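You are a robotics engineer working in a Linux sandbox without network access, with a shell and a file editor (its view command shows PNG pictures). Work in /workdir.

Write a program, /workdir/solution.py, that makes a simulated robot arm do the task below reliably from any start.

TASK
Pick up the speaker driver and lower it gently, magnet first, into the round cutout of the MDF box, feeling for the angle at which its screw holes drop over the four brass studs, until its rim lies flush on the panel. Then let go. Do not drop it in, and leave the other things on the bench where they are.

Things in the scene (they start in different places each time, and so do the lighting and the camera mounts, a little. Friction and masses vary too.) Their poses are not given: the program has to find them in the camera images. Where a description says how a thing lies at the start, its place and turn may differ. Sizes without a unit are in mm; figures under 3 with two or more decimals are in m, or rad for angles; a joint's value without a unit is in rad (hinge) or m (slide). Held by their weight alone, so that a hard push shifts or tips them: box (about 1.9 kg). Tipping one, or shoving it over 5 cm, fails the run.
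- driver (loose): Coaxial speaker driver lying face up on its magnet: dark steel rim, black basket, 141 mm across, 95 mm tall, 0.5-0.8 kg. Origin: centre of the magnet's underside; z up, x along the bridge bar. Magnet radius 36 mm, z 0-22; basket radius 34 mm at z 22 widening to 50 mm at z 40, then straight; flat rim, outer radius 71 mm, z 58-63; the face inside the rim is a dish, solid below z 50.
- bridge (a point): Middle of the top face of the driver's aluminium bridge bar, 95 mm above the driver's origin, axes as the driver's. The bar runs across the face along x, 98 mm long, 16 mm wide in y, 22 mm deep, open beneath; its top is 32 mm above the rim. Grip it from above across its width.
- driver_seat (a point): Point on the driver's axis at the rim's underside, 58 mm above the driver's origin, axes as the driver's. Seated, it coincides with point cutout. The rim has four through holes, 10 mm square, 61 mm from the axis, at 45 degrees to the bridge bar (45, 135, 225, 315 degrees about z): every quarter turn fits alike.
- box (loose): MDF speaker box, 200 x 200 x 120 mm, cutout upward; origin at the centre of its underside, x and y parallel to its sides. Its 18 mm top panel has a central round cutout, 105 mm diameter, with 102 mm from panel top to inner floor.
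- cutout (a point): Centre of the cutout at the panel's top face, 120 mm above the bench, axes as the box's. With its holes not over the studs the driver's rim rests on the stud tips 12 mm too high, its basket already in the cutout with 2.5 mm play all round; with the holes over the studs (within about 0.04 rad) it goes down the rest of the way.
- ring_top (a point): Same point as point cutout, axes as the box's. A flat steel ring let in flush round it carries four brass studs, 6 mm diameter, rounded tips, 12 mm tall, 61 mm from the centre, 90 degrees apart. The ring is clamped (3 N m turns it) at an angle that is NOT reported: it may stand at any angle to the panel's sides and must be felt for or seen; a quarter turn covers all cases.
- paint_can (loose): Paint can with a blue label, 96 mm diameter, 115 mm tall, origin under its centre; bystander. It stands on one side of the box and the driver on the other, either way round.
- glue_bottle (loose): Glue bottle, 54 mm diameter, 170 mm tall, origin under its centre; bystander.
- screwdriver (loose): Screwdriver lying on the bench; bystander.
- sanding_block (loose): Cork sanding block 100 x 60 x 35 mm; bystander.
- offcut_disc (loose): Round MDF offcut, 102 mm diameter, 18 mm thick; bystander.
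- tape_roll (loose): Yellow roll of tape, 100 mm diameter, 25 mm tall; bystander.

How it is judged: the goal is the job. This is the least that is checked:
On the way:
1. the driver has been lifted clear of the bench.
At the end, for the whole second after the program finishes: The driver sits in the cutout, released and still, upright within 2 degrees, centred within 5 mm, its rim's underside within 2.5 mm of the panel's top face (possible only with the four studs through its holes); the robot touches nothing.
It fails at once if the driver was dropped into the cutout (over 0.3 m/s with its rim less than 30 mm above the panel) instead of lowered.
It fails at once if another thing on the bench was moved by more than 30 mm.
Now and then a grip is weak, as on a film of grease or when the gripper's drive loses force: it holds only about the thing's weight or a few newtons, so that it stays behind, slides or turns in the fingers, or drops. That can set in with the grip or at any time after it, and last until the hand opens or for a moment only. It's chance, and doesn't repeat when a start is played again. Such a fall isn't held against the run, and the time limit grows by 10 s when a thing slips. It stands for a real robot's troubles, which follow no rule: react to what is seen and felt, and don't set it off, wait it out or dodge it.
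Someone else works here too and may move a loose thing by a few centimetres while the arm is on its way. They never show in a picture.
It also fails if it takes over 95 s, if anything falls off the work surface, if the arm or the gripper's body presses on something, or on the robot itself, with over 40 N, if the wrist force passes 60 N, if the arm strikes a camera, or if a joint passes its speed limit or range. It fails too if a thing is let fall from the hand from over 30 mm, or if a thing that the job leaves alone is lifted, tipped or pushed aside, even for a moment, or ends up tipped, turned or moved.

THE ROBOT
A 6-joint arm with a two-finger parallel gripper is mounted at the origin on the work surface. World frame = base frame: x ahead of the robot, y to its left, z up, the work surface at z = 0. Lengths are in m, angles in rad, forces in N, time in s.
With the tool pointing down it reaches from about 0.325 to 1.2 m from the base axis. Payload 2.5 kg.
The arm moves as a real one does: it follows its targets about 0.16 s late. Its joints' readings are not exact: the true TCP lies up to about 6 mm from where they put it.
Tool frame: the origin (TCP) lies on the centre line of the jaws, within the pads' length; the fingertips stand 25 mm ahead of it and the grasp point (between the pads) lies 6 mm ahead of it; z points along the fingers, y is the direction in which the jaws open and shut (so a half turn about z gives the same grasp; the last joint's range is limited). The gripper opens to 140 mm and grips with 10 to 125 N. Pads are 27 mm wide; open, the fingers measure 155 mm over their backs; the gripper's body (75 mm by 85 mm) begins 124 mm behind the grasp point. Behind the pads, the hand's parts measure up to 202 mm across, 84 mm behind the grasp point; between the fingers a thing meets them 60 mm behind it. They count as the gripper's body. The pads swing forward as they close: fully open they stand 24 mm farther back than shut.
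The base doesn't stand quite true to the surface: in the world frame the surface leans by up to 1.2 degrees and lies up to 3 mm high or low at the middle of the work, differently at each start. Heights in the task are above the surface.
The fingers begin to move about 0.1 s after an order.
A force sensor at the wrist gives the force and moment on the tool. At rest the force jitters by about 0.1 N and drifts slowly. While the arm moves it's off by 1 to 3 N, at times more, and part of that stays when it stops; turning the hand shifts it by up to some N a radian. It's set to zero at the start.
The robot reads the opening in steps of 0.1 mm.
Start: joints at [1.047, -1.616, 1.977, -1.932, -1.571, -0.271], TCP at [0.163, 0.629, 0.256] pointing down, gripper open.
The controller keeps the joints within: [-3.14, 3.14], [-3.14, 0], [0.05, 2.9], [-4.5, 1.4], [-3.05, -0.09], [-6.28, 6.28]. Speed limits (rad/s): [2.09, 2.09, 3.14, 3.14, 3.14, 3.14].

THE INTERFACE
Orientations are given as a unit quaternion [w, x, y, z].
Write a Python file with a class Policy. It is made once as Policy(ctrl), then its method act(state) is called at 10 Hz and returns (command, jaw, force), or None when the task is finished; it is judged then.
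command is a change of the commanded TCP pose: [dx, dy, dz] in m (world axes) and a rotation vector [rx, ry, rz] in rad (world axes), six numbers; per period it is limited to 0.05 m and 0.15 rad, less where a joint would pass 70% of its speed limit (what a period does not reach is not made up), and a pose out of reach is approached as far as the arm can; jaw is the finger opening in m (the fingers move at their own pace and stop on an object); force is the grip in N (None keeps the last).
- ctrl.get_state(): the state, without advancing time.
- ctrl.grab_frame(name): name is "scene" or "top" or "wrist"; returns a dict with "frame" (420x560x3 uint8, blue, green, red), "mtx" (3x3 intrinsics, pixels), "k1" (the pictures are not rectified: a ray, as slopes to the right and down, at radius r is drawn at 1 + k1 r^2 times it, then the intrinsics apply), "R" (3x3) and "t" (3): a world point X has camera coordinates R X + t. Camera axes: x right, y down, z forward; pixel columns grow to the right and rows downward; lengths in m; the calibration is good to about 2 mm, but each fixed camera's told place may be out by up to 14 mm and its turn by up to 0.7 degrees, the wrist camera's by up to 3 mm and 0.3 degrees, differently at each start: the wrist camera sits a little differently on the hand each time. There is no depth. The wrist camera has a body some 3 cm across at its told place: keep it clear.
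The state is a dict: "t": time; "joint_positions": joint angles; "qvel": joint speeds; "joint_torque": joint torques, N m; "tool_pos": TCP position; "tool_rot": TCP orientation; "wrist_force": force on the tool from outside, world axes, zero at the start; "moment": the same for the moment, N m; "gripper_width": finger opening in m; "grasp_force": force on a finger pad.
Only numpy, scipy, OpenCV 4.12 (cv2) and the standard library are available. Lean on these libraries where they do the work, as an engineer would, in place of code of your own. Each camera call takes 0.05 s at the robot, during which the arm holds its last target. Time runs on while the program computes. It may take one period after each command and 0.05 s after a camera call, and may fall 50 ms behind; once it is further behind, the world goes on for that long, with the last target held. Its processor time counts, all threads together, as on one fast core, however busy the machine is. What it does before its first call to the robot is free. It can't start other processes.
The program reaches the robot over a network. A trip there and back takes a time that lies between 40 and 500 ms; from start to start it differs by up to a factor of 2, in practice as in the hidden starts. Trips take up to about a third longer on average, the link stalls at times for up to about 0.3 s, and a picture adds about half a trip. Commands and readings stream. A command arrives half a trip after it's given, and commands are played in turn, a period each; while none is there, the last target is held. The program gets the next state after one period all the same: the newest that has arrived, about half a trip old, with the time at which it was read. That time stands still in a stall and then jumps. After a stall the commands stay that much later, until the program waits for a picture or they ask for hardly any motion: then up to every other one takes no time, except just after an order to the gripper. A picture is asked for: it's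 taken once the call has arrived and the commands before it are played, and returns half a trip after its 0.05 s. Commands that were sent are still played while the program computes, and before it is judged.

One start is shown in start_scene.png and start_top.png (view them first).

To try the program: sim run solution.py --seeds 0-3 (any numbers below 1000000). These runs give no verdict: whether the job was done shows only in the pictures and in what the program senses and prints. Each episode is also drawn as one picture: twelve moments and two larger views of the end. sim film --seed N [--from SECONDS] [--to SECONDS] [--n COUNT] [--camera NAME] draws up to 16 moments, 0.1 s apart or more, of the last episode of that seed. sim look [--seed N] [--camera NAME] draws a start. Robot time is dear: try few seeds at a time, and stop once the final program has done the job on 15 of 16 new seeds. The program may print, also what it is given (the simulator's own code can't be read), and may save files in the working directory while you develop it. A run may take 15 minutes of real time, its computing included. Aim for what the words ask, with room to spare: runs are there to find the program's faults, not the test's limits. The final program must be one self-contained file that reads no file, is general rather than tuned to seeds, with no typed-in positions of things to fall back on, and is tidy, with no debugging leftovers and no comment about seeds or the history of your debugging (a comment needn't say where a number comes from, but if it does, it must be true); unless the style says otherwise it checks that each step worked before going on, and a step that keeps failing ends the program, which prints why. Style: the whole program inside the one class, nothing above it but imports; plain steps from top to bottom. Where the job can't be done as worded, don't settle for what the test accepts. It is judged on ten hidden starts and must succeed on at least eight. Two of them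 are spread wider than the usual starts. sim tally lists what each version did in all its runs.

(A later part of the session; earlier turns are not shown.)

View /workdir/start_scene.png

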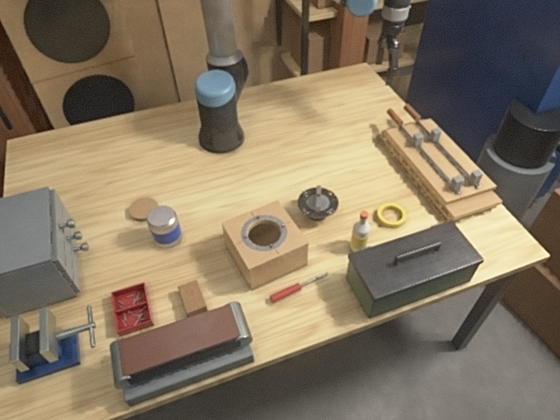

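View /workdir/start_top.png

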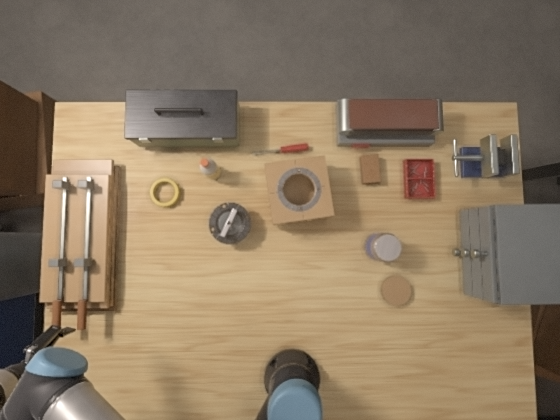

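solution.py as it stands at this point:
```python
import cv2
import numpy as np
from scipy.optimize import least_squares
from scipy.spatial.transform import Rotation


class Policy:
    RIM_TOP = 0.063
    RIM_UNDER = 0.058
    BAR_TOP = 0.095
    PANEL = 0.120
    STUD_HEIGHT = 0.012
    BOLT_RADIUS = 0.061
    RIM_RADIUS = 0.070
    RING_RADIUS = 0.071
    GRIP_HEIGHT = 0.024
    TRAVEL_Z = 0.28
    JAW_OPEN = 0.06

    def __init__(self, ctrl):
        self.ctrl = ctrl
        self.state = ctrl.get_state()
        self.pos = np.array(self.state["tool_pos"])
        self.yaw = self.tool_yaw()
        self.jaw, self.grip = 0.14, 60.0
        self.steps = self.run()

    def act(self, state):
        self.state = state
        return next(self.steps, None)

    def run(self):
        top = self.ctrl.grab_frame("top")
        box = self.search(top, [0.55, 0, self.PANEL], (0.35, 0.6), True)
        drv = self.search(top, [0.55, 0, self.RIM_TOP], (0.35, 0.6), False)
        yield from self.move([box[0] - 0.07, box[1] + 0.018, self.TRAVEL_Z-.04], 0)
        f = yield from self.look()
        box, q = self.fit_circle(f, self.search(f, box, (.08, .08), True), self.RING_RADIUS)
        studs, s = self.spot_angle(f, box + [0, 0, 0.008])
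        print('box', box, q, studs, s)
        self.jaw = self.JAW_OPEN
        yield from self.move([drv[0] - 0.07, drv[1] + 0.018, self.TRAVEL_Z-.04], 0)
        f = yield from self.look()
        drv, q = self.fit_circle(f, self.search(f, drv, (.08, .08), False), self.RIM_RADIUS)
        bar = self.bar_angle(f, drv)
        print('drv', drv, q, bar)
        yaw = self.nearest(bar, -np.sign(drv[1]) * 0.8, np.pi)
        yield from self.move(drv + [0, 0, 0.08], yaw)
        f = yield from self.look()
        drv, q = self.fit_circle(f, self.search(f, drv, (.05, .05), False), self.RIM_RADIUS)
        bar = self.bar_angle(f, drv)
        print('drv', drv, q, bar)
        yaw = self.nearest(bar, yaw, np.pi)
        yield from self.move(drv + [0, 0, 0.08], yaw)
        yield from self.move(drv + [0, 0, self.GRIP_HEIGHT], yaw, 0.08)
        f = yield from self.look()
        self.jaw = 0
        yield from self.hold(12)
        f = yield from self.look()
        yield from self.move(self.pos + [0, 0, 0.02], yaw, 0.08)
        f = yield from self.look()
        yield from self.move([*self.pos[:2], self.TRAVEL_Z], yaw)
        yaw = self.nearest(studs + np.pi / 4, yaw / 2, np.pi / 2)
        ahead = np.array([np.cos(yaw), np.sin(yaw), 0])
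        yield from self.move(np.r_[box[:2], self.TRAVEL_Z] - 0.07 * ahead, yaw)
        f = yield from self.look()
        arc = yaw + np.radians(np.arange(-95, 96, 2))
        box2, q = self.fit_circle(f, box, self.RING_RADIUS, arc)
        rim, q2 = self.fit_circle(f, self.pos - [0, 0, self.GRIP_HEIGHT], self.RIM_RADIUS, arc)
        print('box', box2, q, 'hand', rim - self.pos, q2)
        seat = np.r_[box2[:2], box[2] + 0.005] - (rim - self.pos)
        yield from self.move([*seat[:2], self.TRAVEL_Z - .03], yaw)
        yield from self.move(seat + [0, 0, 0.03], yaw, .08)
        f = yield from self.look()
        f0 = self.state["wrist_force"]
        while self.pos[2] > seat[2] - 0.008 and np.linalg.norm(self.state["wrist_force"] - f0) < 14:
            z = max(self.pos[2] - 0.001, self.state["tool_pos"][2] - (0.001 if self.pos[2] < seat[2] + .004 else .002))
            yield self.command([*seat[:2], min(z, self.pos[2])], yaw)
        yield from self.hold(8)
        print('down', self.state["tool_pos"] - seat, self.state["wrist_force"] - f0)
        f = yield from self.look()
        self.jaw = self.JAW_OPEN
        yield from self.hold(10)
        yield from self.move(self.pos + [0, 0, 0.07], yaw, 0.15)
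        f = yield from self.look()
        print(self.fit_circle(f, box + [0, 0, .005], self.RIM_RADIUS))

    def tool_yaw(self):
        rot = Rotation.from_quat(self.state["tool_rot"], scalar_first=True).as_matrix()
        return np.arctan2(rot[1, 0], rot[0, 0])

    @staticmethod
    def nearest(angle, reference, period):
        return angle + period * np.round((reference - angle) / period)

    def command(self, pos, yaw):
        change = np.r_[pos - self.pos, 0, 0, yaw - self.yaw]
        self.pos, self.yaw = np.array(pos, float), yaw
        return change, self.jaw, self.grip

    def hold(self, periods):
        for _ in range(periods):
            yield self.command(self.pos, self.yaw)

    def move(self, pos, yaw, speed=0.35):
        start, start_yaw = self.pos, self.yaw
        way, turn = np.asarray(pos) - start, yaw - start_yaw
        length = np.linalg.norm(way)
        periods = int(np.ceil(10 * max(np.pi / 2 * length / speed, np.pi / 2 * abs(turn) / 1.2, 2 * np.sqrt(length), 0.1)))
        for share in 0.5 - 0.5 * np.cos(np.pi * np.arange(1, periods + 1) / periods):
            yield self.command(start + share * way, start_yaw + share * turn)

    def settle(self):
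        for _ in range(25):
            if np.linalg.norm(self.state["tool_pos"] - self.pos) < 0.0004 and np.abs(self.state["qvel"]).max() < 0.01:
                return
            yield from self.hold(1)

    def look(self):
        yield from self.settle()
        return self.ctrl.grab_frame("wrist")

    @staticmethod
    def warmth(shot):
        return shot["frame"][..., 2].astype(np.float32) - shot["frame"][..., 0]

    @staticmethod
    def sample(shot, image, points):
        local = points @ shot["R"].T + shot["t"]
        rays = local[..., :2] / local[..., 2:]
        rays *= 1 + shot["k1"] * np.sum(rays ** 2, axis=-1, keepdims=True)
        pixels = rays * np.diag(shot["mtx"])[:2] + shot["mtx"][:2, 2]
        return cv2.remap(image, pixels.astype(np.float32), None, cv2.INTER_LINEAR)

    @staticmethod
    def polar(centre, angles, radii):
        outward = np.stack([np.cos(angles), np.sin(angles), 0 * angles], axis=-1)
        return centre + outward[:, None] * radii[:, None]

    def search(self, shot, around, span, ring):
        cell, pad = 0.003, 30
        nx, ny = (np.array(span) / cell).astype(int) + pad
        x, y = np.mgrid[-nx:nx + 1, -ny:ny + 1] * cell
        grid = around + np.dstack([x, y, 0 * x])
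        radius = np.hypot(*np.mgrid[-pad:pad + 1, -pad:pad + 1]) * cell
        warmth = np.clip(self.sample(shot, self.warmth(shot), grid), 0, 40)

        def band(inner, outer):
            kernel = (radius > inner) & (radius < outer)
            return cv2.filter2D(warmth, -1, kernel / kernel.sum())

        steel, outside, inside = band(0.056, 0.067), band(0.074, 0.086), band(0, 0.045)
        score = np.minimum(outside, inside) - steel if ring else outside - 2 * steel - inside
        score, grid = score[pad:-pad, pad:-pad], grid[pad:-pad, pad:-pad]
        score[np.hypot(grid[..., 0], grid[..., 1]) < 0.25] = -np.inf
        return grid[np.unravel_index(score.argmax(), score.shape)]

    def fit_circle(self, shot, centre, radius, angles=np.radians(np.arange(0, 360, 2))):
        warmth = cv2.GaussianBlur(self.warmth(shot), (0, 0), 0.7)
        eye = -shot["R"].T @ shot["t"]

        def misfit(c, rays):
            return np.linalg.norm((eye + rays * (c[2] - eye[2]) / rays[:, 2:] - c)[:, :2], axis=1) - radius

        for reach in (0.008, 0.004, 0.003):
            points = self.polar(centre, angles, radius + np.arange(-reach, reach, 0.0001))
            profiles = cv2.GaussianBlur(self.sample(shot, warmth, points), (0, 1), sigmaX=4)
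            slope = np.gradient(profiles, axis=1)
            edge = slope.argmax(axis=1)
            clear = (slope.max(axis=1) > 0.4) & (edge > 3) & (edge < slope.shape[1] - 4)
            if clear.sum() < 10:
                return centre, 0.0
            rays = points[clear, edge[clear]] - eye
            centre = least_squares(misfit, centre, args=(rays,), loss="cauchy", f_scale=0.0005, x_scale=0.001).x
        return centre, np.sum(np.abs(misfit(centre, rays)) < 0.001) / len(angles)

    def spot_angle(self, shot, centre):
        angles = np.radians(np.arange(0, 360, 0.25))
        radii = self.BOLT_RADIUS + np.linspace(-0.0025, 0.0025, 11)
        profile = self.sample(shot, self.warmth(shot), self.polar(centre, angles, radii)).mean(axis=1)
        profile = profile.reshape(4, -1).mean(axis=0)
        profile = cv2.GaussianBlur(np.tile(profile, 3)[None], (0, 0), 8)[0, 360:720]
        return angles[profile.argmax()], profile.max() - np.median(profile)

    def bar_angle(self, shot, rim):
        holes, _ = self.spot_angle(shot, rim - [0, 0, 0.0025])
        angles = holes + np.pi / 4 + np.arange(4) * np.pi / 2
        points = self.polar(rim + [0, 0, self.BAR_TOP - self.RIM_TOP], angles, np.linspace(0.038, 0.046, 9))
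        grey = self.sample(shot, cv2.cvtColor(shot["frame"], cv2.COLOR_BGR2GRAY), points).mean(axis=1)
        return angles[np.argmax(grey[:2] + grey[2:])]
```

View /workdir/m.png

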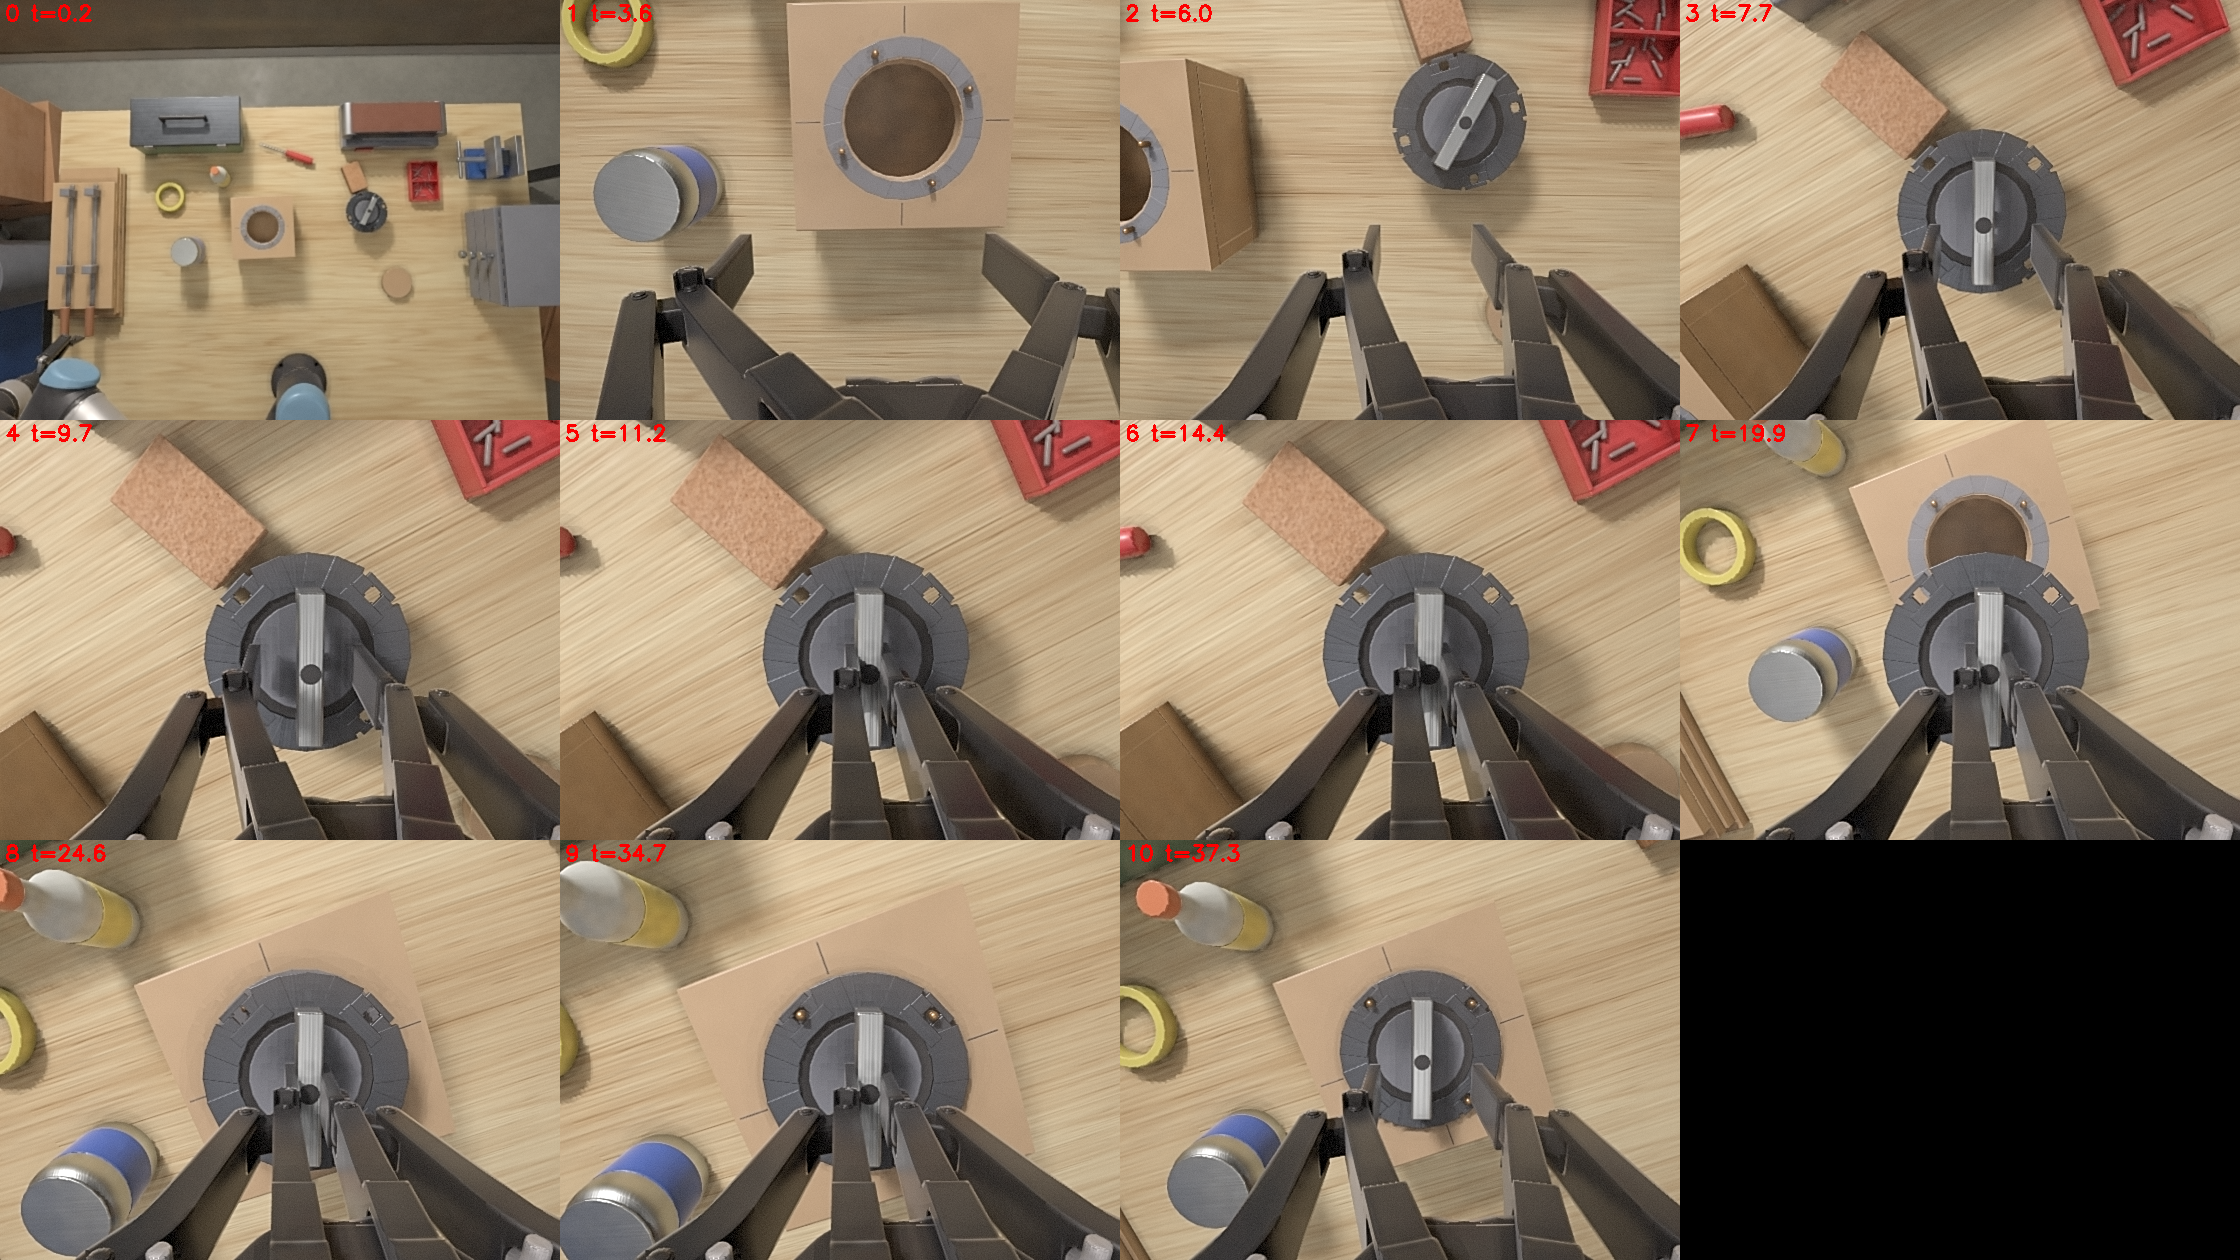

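```bash
cd /workdir; cat > solution.py <<'E'
import cv2
import numpy as np
from scipy.optimize import least_squares
from scipy.spatial.transform import Rotation


class Policy:
    """Seats the speaker driver on the four studs of the box.

    The top camera finds things roughly and the wrist camera measures them. The held
    driver and the ring are measured in one picture, so the errors of the camera mount
    and of the joints cancel. The last stretch is done by touch.

    The steps are generators that yield one command a period. The tool always points
    down. Lengths are in m; "rim" and "ring" are the centres of their top faces.
    """

    RIM_TOP = 0.063
    RIM_THICKNESS = 0.005
    RIM_RADIUS = 0.070          # of the outline, as it shows in the pictures
    BAR_ABOVE_RIM = 0.032
    PANEL_TOP = 0.120
    RING_RADIUS = 0.071
    BOLT_RADIUS = 0.061
    STUD_HEIGHT = 0.012

    TRAVEL_Z = 0.275            # a carried driver clears the glue bottle
    HOVER = 0.068               # TCP above the rim, fingertips just above the bar
    GRIP = 0.024                # TCP above the rim, pads over the bar's whole depth
    JAW_OPEN = 0.055
    GRIP_FORCE = 50.0
    TOUCH_FORCE = 10.0          # rise in wrist force that means contact; above the driver's weight
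    ATTEMPTS = 5

    class StepFailed(Exception):
        """A step's check did not pass; the message says why."""

    def __init__(self, ctrl):
        self.ctrl = ctrl
        self.state = ctrl.get_state()
        self.pos = np.array(self.state["tool_pos"], float)      # commanded TCP
        self.yaw = self.measured_yaw()                          # commanded heading of tool x
        self.jaw = self.JAW_OPEN
        self.home = self.pos, self.yaw
        self.holding = False
        self.ring = self.stud_angle = None
        self.rim_guess = None                                   # None: ask the top camera
        self.pickup = None                                      # tool pose of the latest grasp
        self.steps = self.run()

    def act(self, state):
        self.state = state
        return next(self.steps, None)

    # ------------------------------------------------------------------ the job

    def run(self):
        for attempt in range(1, self.ATTEMPTS + 1):
            try:
                yield from self.survey()
                if self.ring is None:
                    yield from self.measure_box()
                rim, bar_angle = yield from self.measure_driver()
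                if not self.is_seated(rim):
                    yield from self.grasp(rim, bar_angle)
                    yield from self.lift()
                    seat = yield from self.carry_to_box()
                    yield from self.lower_onto_studs(seat)
                    yield from self.release()
                    yield from self.check_seated()
                print("Done: the driver is seated.")
                return
            except self.StepFailed as reason:
                print(f"Attempt {attempt} failed at {self.state['t']:.1f} s: {reason}.")
                yield from self.back_off()
        print("Giving up: every attempt failed, for the reasons above.")

    def survey(self):
        """Find whatever has no known place in the top camera, with the arm out of the way."""
        if self.rim_guess is not None and self.ring is not None:
            return
        yield from self.move(*self.home)
        shot = yield from self.look("top")
        middle, span = (0.55, 0.0), (0.35, 0.6)
        if self.ring is None:
            self.ring_guess = self.search(shot, "ring", middle, span, [self.PANEL_TOP])
        self.rim_guess = self.search(shot, "driver", middle, span, self.rim_heights())

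    def measure_box(self):
        """Measure the ring's centre and the studs' angle from straight above."""
        yield from self.move([self.ring_guess[0] - 0.06, self.ring_guess[1], 0.23], 0.0)
        shot = yield from self.look()
        ring = self.search(shot, "ring", self.ring_guess, (0.09, 0.09), [self.PANEL_TOP])
        ring = self.fit_circle(shot, "ring", ring)
        self.stud_angle = self.spot_angle(shot, "studs", ring + [0, 0, 0.008])
        self.ring = ring

    def measure_driver(self):
        """Measure the rim's centre and the bar's direction."""
        guess, self.rim_guess = self.rim_guess, None
        yield from self.move([guess[0] - 0.05, guess[1], self.TRAVEL_Z], 0.0)
        shot = yield from self.look()
        rim = self.search(shot, "driver", guess, (0.09, 0.09), self.rim_heights())
        rim = self.fit_circle(shot, "driver", rim)
        bar_angle = self.bar_angle(shot, rim)
        self.rim_guess = rim
        return rim, bar_angle

    def grasp(self, rim, bar_angle):
        """Hover until the driver is seen right under the hand, go down and close on the bar."""
        # Of the two equal grasps, take the one with the camera towards the middle of the bench.
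        yaw = self.nearest(bar_angle, -0.8 * np.sign(rim[1]), np.pi)
        for _ in range(4):
            yield from self.move(rim + [0, 0, self.HOVER], yaw)
            shot = yield from self.look()
            rim = self.search(shot, "driver", rim, (0.07, 0.07), [rim[2]], self.yaw)
            rim = self.rim_guess = self.fit_circle(shot, "driver", rim)
            yaw = self.nearest(self.bar_angle(shot, rim), yaw, np.pi)
            if np.linalg.norm((rim - self.pos)[:2]) < 0.006 and abs(yaw - self.yaw) < 0.1:
                break
        else:
            raise self.StepFailed("the driver does not stay under the hand")

        yield from self.move(rim + [0, 0, self.GRIP], yaw, speed=0.06, guarded=True)
        yield from self.settle()
        self.pickup = self.pos, self.yaw
        self.jaw = 0.0
        yield from self.wait_for(lambda: self.state["gripper_width"] < 0.02, 2.5)
        yield from self.hold(0.4)
        if not self.bar_in_hand() or self.state["grasp_force"] < self.GRIP_FORCE / 2:
            raise self.StepFailed("the fingers did not get a firm hold of the bar")
        self.holding = True

    def lift(self):
        """Raise the driver a little, see that it came along, then take it up to travel height."""
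        yield from self.move(self.pos + [0, 0, 0.015], self.yaw, speed=0.06)
        shot = yield from self.look()
        slip = self.rim_in_hand(shot) + [0, 0, self.GRIP]
        if abs(slip[2]) > 0.005:
            raise self.StepFailed("the driver slid in the fingers on lifting")
        yield from self.move([*self.pos[:2], max(self.pos[2], self.TRAVEL_Z)], self.yaw)

    def carry_to_box(self):
        """Stop short of the cutout, where the ring shows past the driver, and line the two up.

        Returns the tool position at which the rim lies on the panel.
        """
        yaw = self.nearest(self.stud_angle + np.pi / 4, 0.3 * self.yaw, np.pi / 2)
        for _ in range(3):
            expected = self.ring
            viewpoint = expected[:2] - 0.07 * np.array([np.cos(yaw), np.sin(yaw)])
            yield from self.move([*viewpoint, self.TRAVEL_Z], yaw)
            shot = yield from self.look()
            in_hand = self.rim_in_hand(shot)
            ring = self.search(shot, "ring", expected, (0.06, 0.06), [expected[2]], self.yaw)
            self.ring = self.fit_circle(shot, "ring", ring, self.yaw)
            if np.linalg.norm(self.ring - expected) < 0.008:
                self.stud_angle = self.spot_angle(shot, "studs", self.ring + [0, 0, 0.008], self.yaw)
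                yaw = self.nearest(self.stud_angle + np.pi / 4, yaw, np.pi / 2)
                if abs(yaw - self.yaw) < 0.1:
                    break
        else:
            raise self.StepFailed("the box does not stay in one place")
        if np.linalg.norm(in_hand[:2]) > 0.01:
            raise self.StepFailed("the driver has turned in the fingers")

        seat = self.ring + [0, 0, self.RIM_THICKNESS] - in_hand
        magnet_over_studs = self.RIM_TOP - self.RIM_THICKNESS + self.STUD_HEIGHT
        yield from self.move(seat + [0, 0, magnet_over_studs + 0.015], yaw)
        return seat

    def lower_onto_studs(self, seat):
        """Lower by touch. While the rim lands on the stud tips, try the angles either side."""
        self.rim_guess = self.ring + [0, 0, self.RIM_THICKNESS]
        yield from self.move(seat + [0, 0, self.STUD_HEIGHT + 0.008], self.yaw, speed=0.06, guarded=True)
        seen_yaw = self.yaw
        for turn in (0, 0.06, -0.06, 0.12, -0.12, 0.18, -0.18):
            yield from self.move(self.pos, seen_yaw + turn)
            yield from self.creep_down(seat[2] - 0.004)
            height = self.state["tool_pos"][2] - seat[2]
            if height < self.STUD_HEIGHT / 2:
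                return
            if height > self.STUD_HEIGHT + 0.005:
                raise self.StepFailed("the driver met something above the studs")
            yield from self.move([*seat[:2], seat[2] + max(height, self.STUD_HEIGHT) + 0.002], self.yaw)
        raise self.StepFailed("the holes did not drop over the studs")

    def release(self):
        """Open the fingers and draw them up clear of the bar."""
        self.holding = False
        self.jaw = self.JAW_OPEN
        yield from self.wait_for(lambda: self.state["gripper_width"] > self.JAW_OPEN - 0.005, 2.5)
        yield from self.move(self.pos + [0, 0, 0.08], self.yaw, speed=0.15)

    def check_seated(self):
        shot = yield from self.look()
        rim = self.fit_circle(shot, "driver", self.rim_guess)
        if not self.is_seated(rim):
            raise self.StepFailed("the released driver is not flush on the panel")

    def back_off(self):
        """After a failed step: set a held driver down where it was picked up, and rise."""
        try:
            if self.holding:
                place, yaw = self.pickup
                if np.linalg.norm((self.pos - place)[:2]) > 0.005 or self.pos[2] > place[2] + 0.03:
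                    yield from self.move([*self.pos[:2], self.TRAVEL_Z], self.yaw, speed=0.15)
                    yield from self.move([*place[:2], self.TRAVEL_Z], yaw)
                    yield from self.move(place + [0, 0, 0.03], yaw, speed=0.15)
                self.rim_guess = place - [0, 0, self.GRIP]
                yield from self.creep_down(place[2] - 0.001, lead=0.0025)
        except self.StepFailed as reason:
            print(f"While backing off: {reason}.")
        self.holding = False
        self.jaw = self.JAW_OPEN
        yield from self.wait_for(lambda: self.state["gripper_width"] > self.JAW_OPEN - 0.005, 2.5)
        yield from self.move([*self.pos[:2], max(self.pos[2], self.TRAVEL_Z)], self.yaw)

    # ------------------------------------------------------------------- checks

    def bar_in_hand(self):
        return 0.008 < self.state["gripper_width"] < 0.022

    def is_seated(self, rim):
        offset = rim - self.ring - [0, 0, self.RIM_THICKNESS]
        return np.linalg.norm(offset[:2]) < 0.008 and abs(offset[2]) < 0.0075

    def rim_in_hand(self, shot):
        """Where the held driver's rim is, from the commanded TCP, in world axes."""
        heights = self.pos[2] - self.GRIP - np.arange(0, 0.03, 0.01)
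        rim = self.search(shot, "driver", self.pos, (0.015, 0.015), heights, self.yaw)
        return self.fit_circle(shot, "driver", rim, self.yaw) - self.pos

    def rim_heights(self):
        """The rim's possible heights, from standing on the bench to standing on the box."""
        return self.RIM_TOP + np.linspace(0, self.PANEL_TOP, 5)

    # ------------------------------------------------------------------- motion

    def measured_yaw(self):
        axes = Rotation.from_quat(self.state["tool_rot"], scalar_first=True).as_matrix()
        return np.arctan2(axes[1, 0], axes[0, 0])

    @staticmethod
    def nearest(angle, reference, period):
        """The angle, plus whole periods, that lies nearest the reference."""
        return angle + period * np.round((reference - angle) / period)

    def command(self, pos, yaw):
        """One period's command towards a pose. Fails the step if the driver has left the hand."""
        if self.holding and not self.bar_in_hand():
            self.holding = False
            if np.linalg.norm((self.pos - self.rim_guess)[:2]) > 0.03:
                self.rim_guess = None
            raise self.StepFailed("the driver slipped out of the fingers")
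        change = np.r_[pos - self.pos, 0, 0, yaw - self.yaw]
        self.pos, self.yaw = np.array(pos, float), yaw
        return change, self.jaw, self.GRIP_FORCE

    def hold(self, seconds):
        for _ in range(round(seconds * 10)):
            yield self.command(self.pos, self.yaw)

    def wait_for(self, condition, timeout):
        for _ in range(round(timeout * 10)):
            if condition():
                return
            yield self.command(self.pos, self.yaw)

    def settle(self):
        def at_rest():
            turn = self.nearest(self.measured_yaw(), self.yaw, 2 * np.pi) - self.yaw
            return (np.linalg.norm(self.state["tool_pos"] - self.pos) < 0.0015 and abs(turn) < 0.005
                    and np.abs(self.state["qvel"]).max() < 0.01)
        yield from self.wait_for(at_rest, 2.0)

    def move(self, pos, yaw, speed=0.4, guarded=False):
        """Go in a straight line, starting and stopping smoothly; speed is the peak speed."""
        start, start_yaw, start_force = self.pos, self.yaw, self.state["wrist_force"]
        way, turn = np.asarray(pos) - start, yaw - start_yaw
        length = np.linalg.norm(way)
        seconds = max(np.pi / 2 * length / speed, np.pi / 2 * abs(turn) / 1.2, 2 * np.sqrt(length))
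        periods = int(np.ceil(10 * seconds))
        for period in range(1, periods + 1):
            if guarded and np.linalg.norm(self.state["wrist_force"] - start_force) > 2 * self.TOUCH_FORCE:
                yield self.command([*self.pos[:2], min(self.state["tool_pos"][2], self.pos[2] + 0.04)], self.yaw)
                raise self.StepFailed("the way down is blocked")
            share = 0.5 - 0.5 * np.cos(np.pi * period / periods)
            yield self.command(start + share * way, start_yaw + share * turn)

    def creep_down(self, lowest, lead=0.0015):
        """Go down until something bears the load, or to the height given.

        The target is never more than the lead below the latest reading, which bounds
        the force however late the readings come.
        """
        yield from self.settle()
        free = self.state["wrist_force"][2]
        for _ in range(200):
            z = self.state["tool_pos"][2]
            if self.state["wrist_force"][2] - free > self.TOUCH_FORCE or z < lowest + 0.0005:
                return
            target = min(self.pos[2], max(z - lead, lowest))
            yield self.command([*self.pos[:2], target], self.yaw)
        raise self.StepFailed("the arm does not go down")

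    # ------------------------------------------------------------------- vision
    # Wood, MDF and brass are redder than they are blue, and steel is not. That "warmth"
    # outlines the ring and the rim and shows the studs and holes as spots on them.
    # Given a "facing" angle, only the half of a circle on that side is used: the rest
    # is hidden by the fingers or by the held driver.

    def look(self, camera="wrist"):
        yield from self.settle()
        shot = dict(self.ctrl.grab_frame(camera))
        shot["warmth"] = shot["frame"][..., 2].astype(np.float32) - shot["frame"][..., 0]
        return shot

    @staticmethod
    def sample(shot, image, points):
        """The image's values at a grid of world points."""
        local = points @ shot["R"].T + shot["t"]
        rays = local[..., :2] / local[..., 2:]
        rays *= 1 + shot["k1"] * np.sum(rays ** 2, axis=-1, keepdims=True)
        pixels = rays * np.diag(shot["mtx"])[:2] + shot["mtx"][:2, 2]
        return cv2.remap(image, pixels.astype(np.float32), None, cv2.INTER_LINEAR)

    @staticmethod
    def polar(centre, angles, radii):
        """A level grid of points round a centre: a row an angle, a column a radius."""
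        outward = np.stack([np.cos(angles), np.sin(angles), np.zeros_like(angles)], axis=-1)
        return centre + outward[:, None] * radii[:, None]

    @staticmethod
    def arc(facing, step):
        if facing is None:
            return np.radians(np.arange(0, 360, step))
        return facing + np.radians(np.arange(-90, 90, step) + step / 2)

    def search(self, shot, thing, around, span, heights, facing=None):
        """Rough centre of the "ring" or the "driver": a steel band with wood all round it."""
        cell, pad = 0.003, 28
        kx, ky = np.mgrid[-pad:pad + 1, -pad:pad + 1] * cell
        radius, bearing = np.hypot(kx, ky), np.arctan2(ky, kx)
        sectors = [np.cos(bearing - angle) > np.cos(np.radians(15)) for angle in self.arc(facing, 30)]
        used = np.any(sectors, axis=0)

        def band(inner, outer, part):
            mask = (radius > inner) & (radius < outer) & part
            return mask / mask.sum()

        edges = [band(0.073, 0.083, part) - band(0.057, 0.067, part) for part in sectors]
        if thing == "ring":
            middle = band(0.03, 0.048, used) - band(0.057, 0.067, used)
        else:
            middle = band(0.073, 0.083, used) - band(0.0, 0.048, used)

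        nx, ny = (np.array(span) / cell).astype(int) + pad
        x, y = np.mgrid[-nx:nx + 1, -ny:ny + 1] * cell
        best_score, best = 0.0, None
        for height in heights:
            grid = np.dstack([x + around[0], y + around[1], np.full_like(x, height)])
            warmth = np.clip(self.sample(shot, shot["warmth"], grid), -5, 45)
            contrast = np.sort([cv2.filter2D(warmth, -1, edge) for edge in edges], axis=0)
            weakest = contrast[1:len(edges) * 2 // 3].mean(axis=0)
            score = np.minimum(weakest, 2 * cv2.filter2D(warmth, -1, middle))[pad:-pad, pad:-pad]
            grid = grid[pad:-pad, pad:-pad]
            score[np.hypot(grid[..., 0], grid[..., 1]) < 0.25] = 0      # the robot's foot
            if score.max() > best_score:
                best_score, best = score.max(), grid[np.unravel_index(score.argmax(), score.shape)]
        self.dbg('search', thing, best, best_score)
        if best_score < 10:
            raise self.StepFailed(f"the {thing} is not to be seen")
        return best

    def fit_circle(self, shot, thing, centre, facing=None):
        """Exact centre of the "ring" or the "driver" from its outline; its size gives the height."""
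        radius = self.RING_RADIUS if thing == "ring" else self.RIM_RADIUS
        angles = self.arc(facing, 2)
        warmth = cv2.GaussianBlur(shot["warmth"], (0, 0), 0.7)
        eye = -shot["R"].T @ shot["t"]

        def misfit(c, rays):
            points = eye + rays * (c[2] - eye[2]) / rays[:, 2:]
            return np.linalg.norm((points - c)[:, :2], axis=1) - radius

        for reach in (0.008, 0.004, 0.003):
            points = self.polar(centre, angles, radius + np.arange(-reach, reach, 0.0001))
            profiles = cv2.GaussianBlur(self.sample(shot, warmth, points), (0, 1), sigmaX=4)
            slope = np.gradient(profiles, axis=1)
            edge = slope.argmax(axis=1)
            clear = (slope.max(axis=1) > 0.3) & (edge > 3) & (edge < slope.shape[1] - 4)
            if clear.mean() < 0.3:
                raise self.StepFailed(f"the {thing}'s outline is not clear")
            rays = points[clear, edge[clear]] - eye
            centre = least_squares(misfit, centre, args=(rays,), loss="cauchy", f_scale=0.0005, x_scale=0.001).x
        self.dbg('fit', thing, centre, np.sum(np.abs(misfit(centre, rays)) < 0.001) / len(angles))
        if np.sum(np.abs(misfit(centre, rays)) < 0.001) < 0.5 * len(angles):
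            raise self.StepFailed(f"the {thing}'s outline is not a level circle")
        return centre

    def spot_angle(self, shot, spots, centre, facing=None):
        """Angle of the four "studs" or "holes" round a centre, up to a quarter turn."""
        angles = self.arc(facing, 0.25)
        radii = self.BOLT_RADIUS + np.linspace(-0.0025, 0.0025, 11)
        profile = self.sample(shot, shot["warmth"], self.polar(centre, angles, radii)).mean(axis=1)
        quarter = profile.reshape(-1, 360).mean(axis=0)
        quarter = gaussian_filter1d(quarter, 8, mode="wrap")
        self.dbg('spots', spots, angles[quarter.argmax()] % (np.pi/2), quarter.max() - np.median(quarter))
        if quarter.max() - np.median(quarter) < 6:
            raise self.StepFailed(f"the {spots} are not to be seen")
        return angles[quarter.argmax()]

    def bar_angle(self, shot, rim):
        """The bar lies midway between the holes, along the brighter of the two such lines."""
        holes = self.spot_angle(shot, "holes", rim - [0, 0, self.RIM_THICKNESS / 2])
        angles = holes + np.pi / 4 + np.arange(4) * np.pi / 2
        points = self.polar(rim + [0, 0, self.BAR_ABOVE_RIM], angles, np.linspace(0.036, 0.046, 11))
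        grey = self.sample(shot, cv2.cvtColor(shot["frame"], cv2.COLOR_BGR2GRAY), points).mean(axis=1)
        self.dbg('bar', grey)
        return angles[np.argmax(grey[:2] + grey[2:])]
E
sed -i 's/^from scipy.optimize/from scipy.ndimage import gaussian_filter1d\nfrom scipy.optimize/' solution.py
cat > wrap.txt <<'E'


import pickle, time
np.set_printoptions(precision=4, suppress=True, linewidth=170)
_P = Policy
class _C:
    def __init__(s, c): s.c = c; s.shots = []; s.own=None
    def get_state(s): return s.c.get_state()
    def grab_frame(s, n):
        f = s.c.grab_frame(n); x=dict(f, cam=n, st=s.c.get_state(), pos=s.own.pos.copy(), yaw=s.own.yaw); s.own._dump(('shot',x)); return f
class Policy(_P):
    def __init__(s, ctrl):
        c=_C(ctrl); c.own=s
        s._n='/workdir/d/r_%d.pkl' % (time.time()*1e4%1e9); s._f=open(s._n,'wb'); print(s._n)
        super().__init__(c)
    def _dump(s,x): pickle.dump(x,s._f); s._f.flush()
    def dbg(s,*a): print('  %.1f'%s.state['t'],*[round(float(x),3) if isinstance(x,(float,np.floating)) else x for x in a])
    def creep_down(s,lowest,**k):
        yield from super().creep_down(lowest,**k)
        s.dbg('creep end above lowest',(s.state['tool_pos'][2]-lowest)*1000,s.state['wrist_force'])
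    def rim_in_hand(s,shot):
        r=super().rim_in_hand(shot); s.dbg('inhand',r*1000); return r
    def act(s, st):
        try: r = super().act(st)
        except Exception:
            import traceback; print(traceback.format_exc()); r=None
        s._dump(('log',(st, s.pos.copy(), s.yaw, s.jaw, 0)))
        return r
E
cat > ld.py <<'E'
import pickle
def load(n):
    f=open(n,'rb');S=[];L=[]
    while 1:
        try: k,x=pickle.load(f)
        except EOFError: return S,L
        if not isinstance(k,str): return k,x
        (S if k=='shot' else L).append(x)
E
sed -i "s/^shots,log=.*/from ld import load;shots,log=load(sys.argv[1])/" show.py
cat > t.py <<'E'
import pickle,glob,numpy as np,time,cv2
from solution import Policy
np.set_printoptions(precision=4,suppress=True)
p=Policy.__new__(Policy); p.dbg=lambda *a:print('  ',*a)
def W(s): s['warmth']=s['frame'][...,2].astype(np.float32)-s['frame'][...,0]; return s
tops=[pickle.load(open(f,'rb'))[0][0] for f in sorted(glob.glob('d/p1*'))]
for i in range(1,7): tops.append(dict(tops[0],frame=cv2.imread(f'pics/look_{i}.png')))
for s in tops:
    t=time.time()
    p.search(W(s),'ring',(.55,0),(.35,.6),[.12]);p.search(s,'driver',(.55,0),(.35,.6),p.rim_heights());print(time.time()-t)
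S,L=pickle.load(open('d/r_217916658.pkl','rb'))
for i in (4,5,6,7,8,9):
    s=W(S[i]);p.pos=s['pos'];p.yaw=s['yaw'];print(i,p.rim_in_hand(s))
s=S[7];r=p.search(s,'ring',(.51,.13),(.06,.06),[.123],s['yaw']);r=p.fit_circle(s,'ring',r,s['yaw']);p.spot_angle(s,'studs',r+[0,0,.008],s['yaw'])
E
python3 t.py
```

```text
   search ring [ 0.502 -0.003  0.12 ] 27.61282
   search driver [ 0.463 -0.408  0.063] 31.914892
0.6776096820831299
   search ring [ 0.592 -0.027  0.12 ] 25.657755
   search driver [0.397 0.303 0.063] 29.585161
0.61324143409729
   search ring [0.517 0.126 0.12 ] 25.549253
   search driver [ 0.562 -0.219  0.063] 31.531507
0.6309189796447754
   search ring [0.529 0.105 0.12 ] 25.792187
   search driver [ 0.589 -0.249  0.063] 33.64034
0.5913453102111816
   search ring [ 0.502 -0.003  0.12 ] 27.59018
   search driver [ 0.463 -0.408  0.063] 31.95702
0.6181912422180176
   search ring [ 0.622 -0.048  0.12 ] 25.469965
   search driver [0.43  0.285 0.063] 29.394117
0.6206526756286621
   search ring [0.562 0.069 0.12 ] 25.285248
   search driver [ 0.457 -0.33   0.063] 30.40054
0.6432089805603027
   search ring [ 0.667 -0.024  0.12 ] 28.933207
   search driver [ 0.463 -0.231  0.063] 29.005121
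0.6424286365509033
   search ring [0.547 0.084 0.12 ] 23.19026
   search driver [ 0.424 -0.321  0.063] 23.86586
0.6464917659759521
   search driver [ 0.5738 -0.2445  0.0671] 39.75195
   fit driver [ 0.5713 -0.2445  0.0661] 0.9111111111111111
4 [ 0.0004  0.     -0.025 ]
   search driver [ 0.5738 -0.2415  0.0671] 40.428905
   fit driver [ 0.5718 -0.2438  0.066 ] 0.9333333333333333
5 [ 0.001   0.0008 -0.025 ]
   search driver [ 0.5738 -0.2415  0.0871] 39.677254
   fit driver [ 0.5714 -0.2433  0.0852] 0.9333333333333333
6 [ 0.0005  0.0012 -0.0259]
   search driver [0.4597 0.1294 0.256 ] 33.65523
   fit driver [0.4601 0.1303 0.2535] 0.8777777777777778
7 [ 0.0004  0.0009 -0.0265]
   search driver [0.526  0.1091 0.1603] 43.275677
   fit driver [0.5275 0.1067 0.1558] 0.7333333333333333
8 [ 0.0015  0.0006 -0.0285]
   search driver [0.526  0.1091 0.1289] 41.51605
   fit driver [0.5282 0.1069 0.1275] 0.9888888888888889
9 [ 0.0021  0.0007 -0.0254]
   search ring [0.528 0.106 0.123] 39.170635
   fit ring [0.5265 0.107  0.1227] 1.0
   spots studs 0.45596726708351865 35.766758
```

```bash
cd /workdir; cat solution.py wrap.txt > dev.py; sim run dev.py --seeds 3-6
```

```text
seed 3: ran (25.92 s, 0.7 s of it while the program computed)
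  peaks (forces smoothed over 0.04 s; joint_speed as a share of its limit): {'wrist_N': 16.12, 'joint_speed': 0.43}; upsets: ['driver was moved 25 mm at 2.1 s']
  printed:
    /workdir/d/r_182069349.pkl
      0.0 search ring [ 0.592 -0.027  0.12 ] 25.658
      0.0 search driver [0.397 0.303 0.063] 29.585
      4.2 search ring [ 0.589 -0.024  0.12 ] 43.014
      4.2 fit ring [ 0.5906 -0.0246  0.12  ] 1.0
      4.2 spots studs 1.187 37.243
      6.3 search driver [0.388 0.33  0.063] 36.884
      6.3 fit driver [0.3871 0.3318 0.0625] 0.922
      6.3 spots holes 0.72 32.401
      6.3 bar [164.      54.5455 154.0909  72.4545]
      9.3 search driver [0.3841 0.3318 0.0625] 33.302
      9.3 fit driver [0.3871 0.3321 0.0625] 0.8
      9.3 spots holes 0.707 21.676
      9.3 bar [224.1818  47.3636 152.5455  65.2727]
      12.8 search driver [0.3841 0.3321 0.0775] 35.247
      12.8 fit driver [0.3865 0.3319 0.0753] 0.956
      12.8 inhand [ -0.6438  -0.2621 -26.2484]
      16.1 search driver [0.5632 0.0398 0.251 ] 37.165
      16.1 fit driver [0.5626 0.04   0.2485] 0.867
      16.1 inhand [ -0.6114   0.1105 -26.4593]
      16.1 search ring [ 0.5906 -0.0246  0.12  ] 42.81
      16.1 fit ring [ 0.5904 -0.0242  0.1198] 1.0
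      16.1 spots studs 1.185 35.489
      22.6 creep end above lowest 3.276 [-3.1556  0.2345  7.7758]
      24.4 fit driver [ 0.5917 -0.0251  0.1277] 0.844
    Done: the driver is seated.
seed 4: ran (27.9 s, 0.71 s of it while the program computed)
  peaks (forces smoothed over 0.04 s; joint_speed as a share of its limit): {'wrist_N': 8.1, 'joint_speed': 0.52}
  printed:
    /workdir/d/r_182068857.pkl
      0.0 search ring [0.553 0.09  0.12 ] 25.1
      0.0 search driver [ 0.445 -0.303  0.063] 29.323
      3.7 search ring [0.562 0.081 0.12 ] 42.562
      3.7 fit ring [0.5616 0.0811 0.1225] 1.0
      3.7 spots studs 0.153 35.559
      6.2 search driver [ 0.457 -0.312  0.063] 36.516
      6.2 fit driver [ 0.4555 -0.3117  0.0695] 0.906
      6.2 spots holes 1.562 35.174
      6.2 bar [199.4545  62.2727 175.5455  76.3636]
      10.2 search driver [ 0.4555 -0.3117  0.0695] 39.079
      10.2 fit driver [ 0.4555 -0.3102  0.0686] 0.783
      10.2 spots holes 1.549 27.997
      10.2 bar [180.1818  65.9091 161.4545  84.5455]
      13.8 search driver [ 0.4555 -0.3132  0.0836] 39.218
      13.8 fit driver [ 0.4553 -0.3096  0.0826] 0.944
      13.8 inhand [ -0.2088   0.581  -24.9863]
      17.4 search driver [0.5173 0.0246 0.251 ] 32.263
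      17.4 fit driver [0.5202 0.0248 0.2497] 0.867
      17.4 inhand [ -0.0971   0.1452 -25.3061]
      17.4 search ring [0.5616 0.0811 0.1225] 43.199
      17.4 fit ring [0.5617 0.0816 0.1222] 1.0
      17.4 spots studs 0.151 36.343
      24.4 creep end above lowest 4.424 [-1.8105  1.7691  5.3345]
      26.2 fit driver [0.5625 0.0827 0.1341] 0.678
    Done: the driver is seated.
seed 5: ran (34.44 s, 0.8 s of it while the program computed)
  peaks (forces smoothed over 0.04 s; joint_speed as a share of its limit): {'wrist_N': 18.24, 'joint_speed': 0.4}
  printed:
    /workdir/d/r_182069855.pkl
      0.0 search ring [ 0.64  -0.024  0.12 ] 28.981
      0.0 search driver [ 0.436 -0.219  0.063] 28.793
      4.3 search ring [ 0.646 -0.033  0.12 ] 42.633
      4.3 fit ring [ 0.6462 -0.032   0.1177] 1.0
      4.3 spots studs 1.165 38.287
      6.1 search driver [ 0.439 -0.228  0.063] 37.464
      6.1 fit driver [ 0.4392 -0.2294  0.0595] 0.917
      6.1 spots holes 1.23 32.59
      6.1 bar [ 62.6364 155.4545  58.2727 149.3636]
      7.7 search driver [ 0.4392 -0.2264  0.0595] 39.111
      7.7 fit driver [ 0.4406 -0.2278  0.0588] 0.767
      7.7 spots holes 1.23 28.749
      7.7 bar [ 69.     142.2727  74.6364 165.4545]
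      11.1 search driver [ 0.4406 -0.2278  0.0638] 40.28
      11.1 fit driver [ 0.4411 -0.2284  0.0581] 0.956
      11.1 inhand [  0.5039  -0.5446 -39.6598]
    Attempt 1 failed at 11.1 s: the driver slid in the fingers on lifting.
      13.9 creep end above lowest 0.472 [0.4101 0.252  3.3949]
      16.4 search driver [ 0.4406 -0.2308  0.063 ] 37.607
      16.4 fit driver [ 0.4398 -0.2304  0.0594] 0.917
      16.4 spots holes 1.23 33.128
      16.4 bar [ 58.1818 159.3636  57.8182 153.2727]
      18.0 search driver [ 0.4398 -0.2274  0.0594] 39.187
      18.0 fit driver [ 0.4411 -0.2287  0.0587] 0.767
      18.0 spots holes 1.226 28.475
      18.0 bar [ 68.6364 140.9091  76.0909 163.    ]
      21.5 search driver [ 0.4411 -0.2287  0.0737] 40.793
      21.5 fit driver [ 0.4412 -0.2289  0.0721] 0.956
      21.5 inhand [  0.1247  -0.1634 -25.6595]
      24.3 search driver [ 0.5812 -0.061   0.251 ] 36.222
      24.3 fit driver [ 0.5813 -0.0585  0.2494] 0.867
      24.3 inhand [  0.1081  -0.4869 -25.6477]
      24.3 search ring [ 0.6462 -0.032   0.1177] 42.998
      24.3 fit ring [ 0.6468 -0.0312  0.1172] 1.0
      24.3 spots studs 1.163 37.551
      31.1 creep end above lowest 3.885 [-2.1705  0.3277  9.7326]
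      32.9 fit driver [ 0.6481 -0.0307  0.1265] 0.822
    Done: the driver is seated.
seed 6: ran (25.15 s, 0.72 s of it while the program computed)
  peaks (forces smoothed over 0.04 s; joint_speed as a share of its limit): {'wrist_N': 14.21, 'joint_speed': 0.41}
  printed:
    /workdir/d/r_182068878.pkl
      0.0 search ring [0.541 0.075 0.12 ] 24.095
      0.0 search driver [ 0.421 -0.324  0.063] 23.535
      4.0 search ring [0.544 0.072 0.12 ] 39.782
      4.0 fit ring [0.5452 0.074  0.1269] 1.0
      4.0 spots studs 1.466 33.908
      6.4 search driver [ 0.415 -0.321  0.063] 39.111
      6.4 fit driver [ 0.4174 -0.3205  0.0721] 0.917
      6.4 spots holes 0.785 35.235
      6.4 bar [ 75.3636 186.2727  62.6364 202.0909]
      8.1 search driver [ 0.4174 -0.3205  0.0721] 42.437
      8.1 fit driver [ 0.4188 -0.3205  0.0722] 0.783
      8.1 spots holes 0.777 28.74
      8.1 bar [ 65.3636 173.9091  58.1818 208.9091]
      11.6 search driver [ 0.4188 -0.3205  0.0872] 41.83
      11.6 fit driver [ 0.4189 -0.3211  0.0851] 0.944
      11.6 inhand [  0.1211  -0.5826 -26.1367]
      14.9 search driver [0.4908 0.0299 0.251 ] 36.134
      14.9 fit driver [0.4914 0.0296 0.2487] 0.856
      14.9 inhand [  0.6062  -0.3154 -26.2828]
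      14.9 search ring [0.5452 0.074  0.1269] 42.932
      14.9 fit ring [0.546  0.074  0.1265] 1.0
      14.9 spots studs 1.464 37.047
      21.6 creep end above lowest 8.118 [-1.5547 -0.9769  6.7717]
      23.5 fit driver [0.5474 0.0747 0.1362] 0.85
    Done: the driver is seated.
seed 3 drawn, picture: /workdir/pics/film_12_3.png
seed 4 drawn, picture: /workdir/pics/film_12_4.png
seed 5 drawn, picture: /workdir/pics/film_12_5.png
seed 6 drawn, picture: /workdir/pics/film_12_6.png
4 run
```

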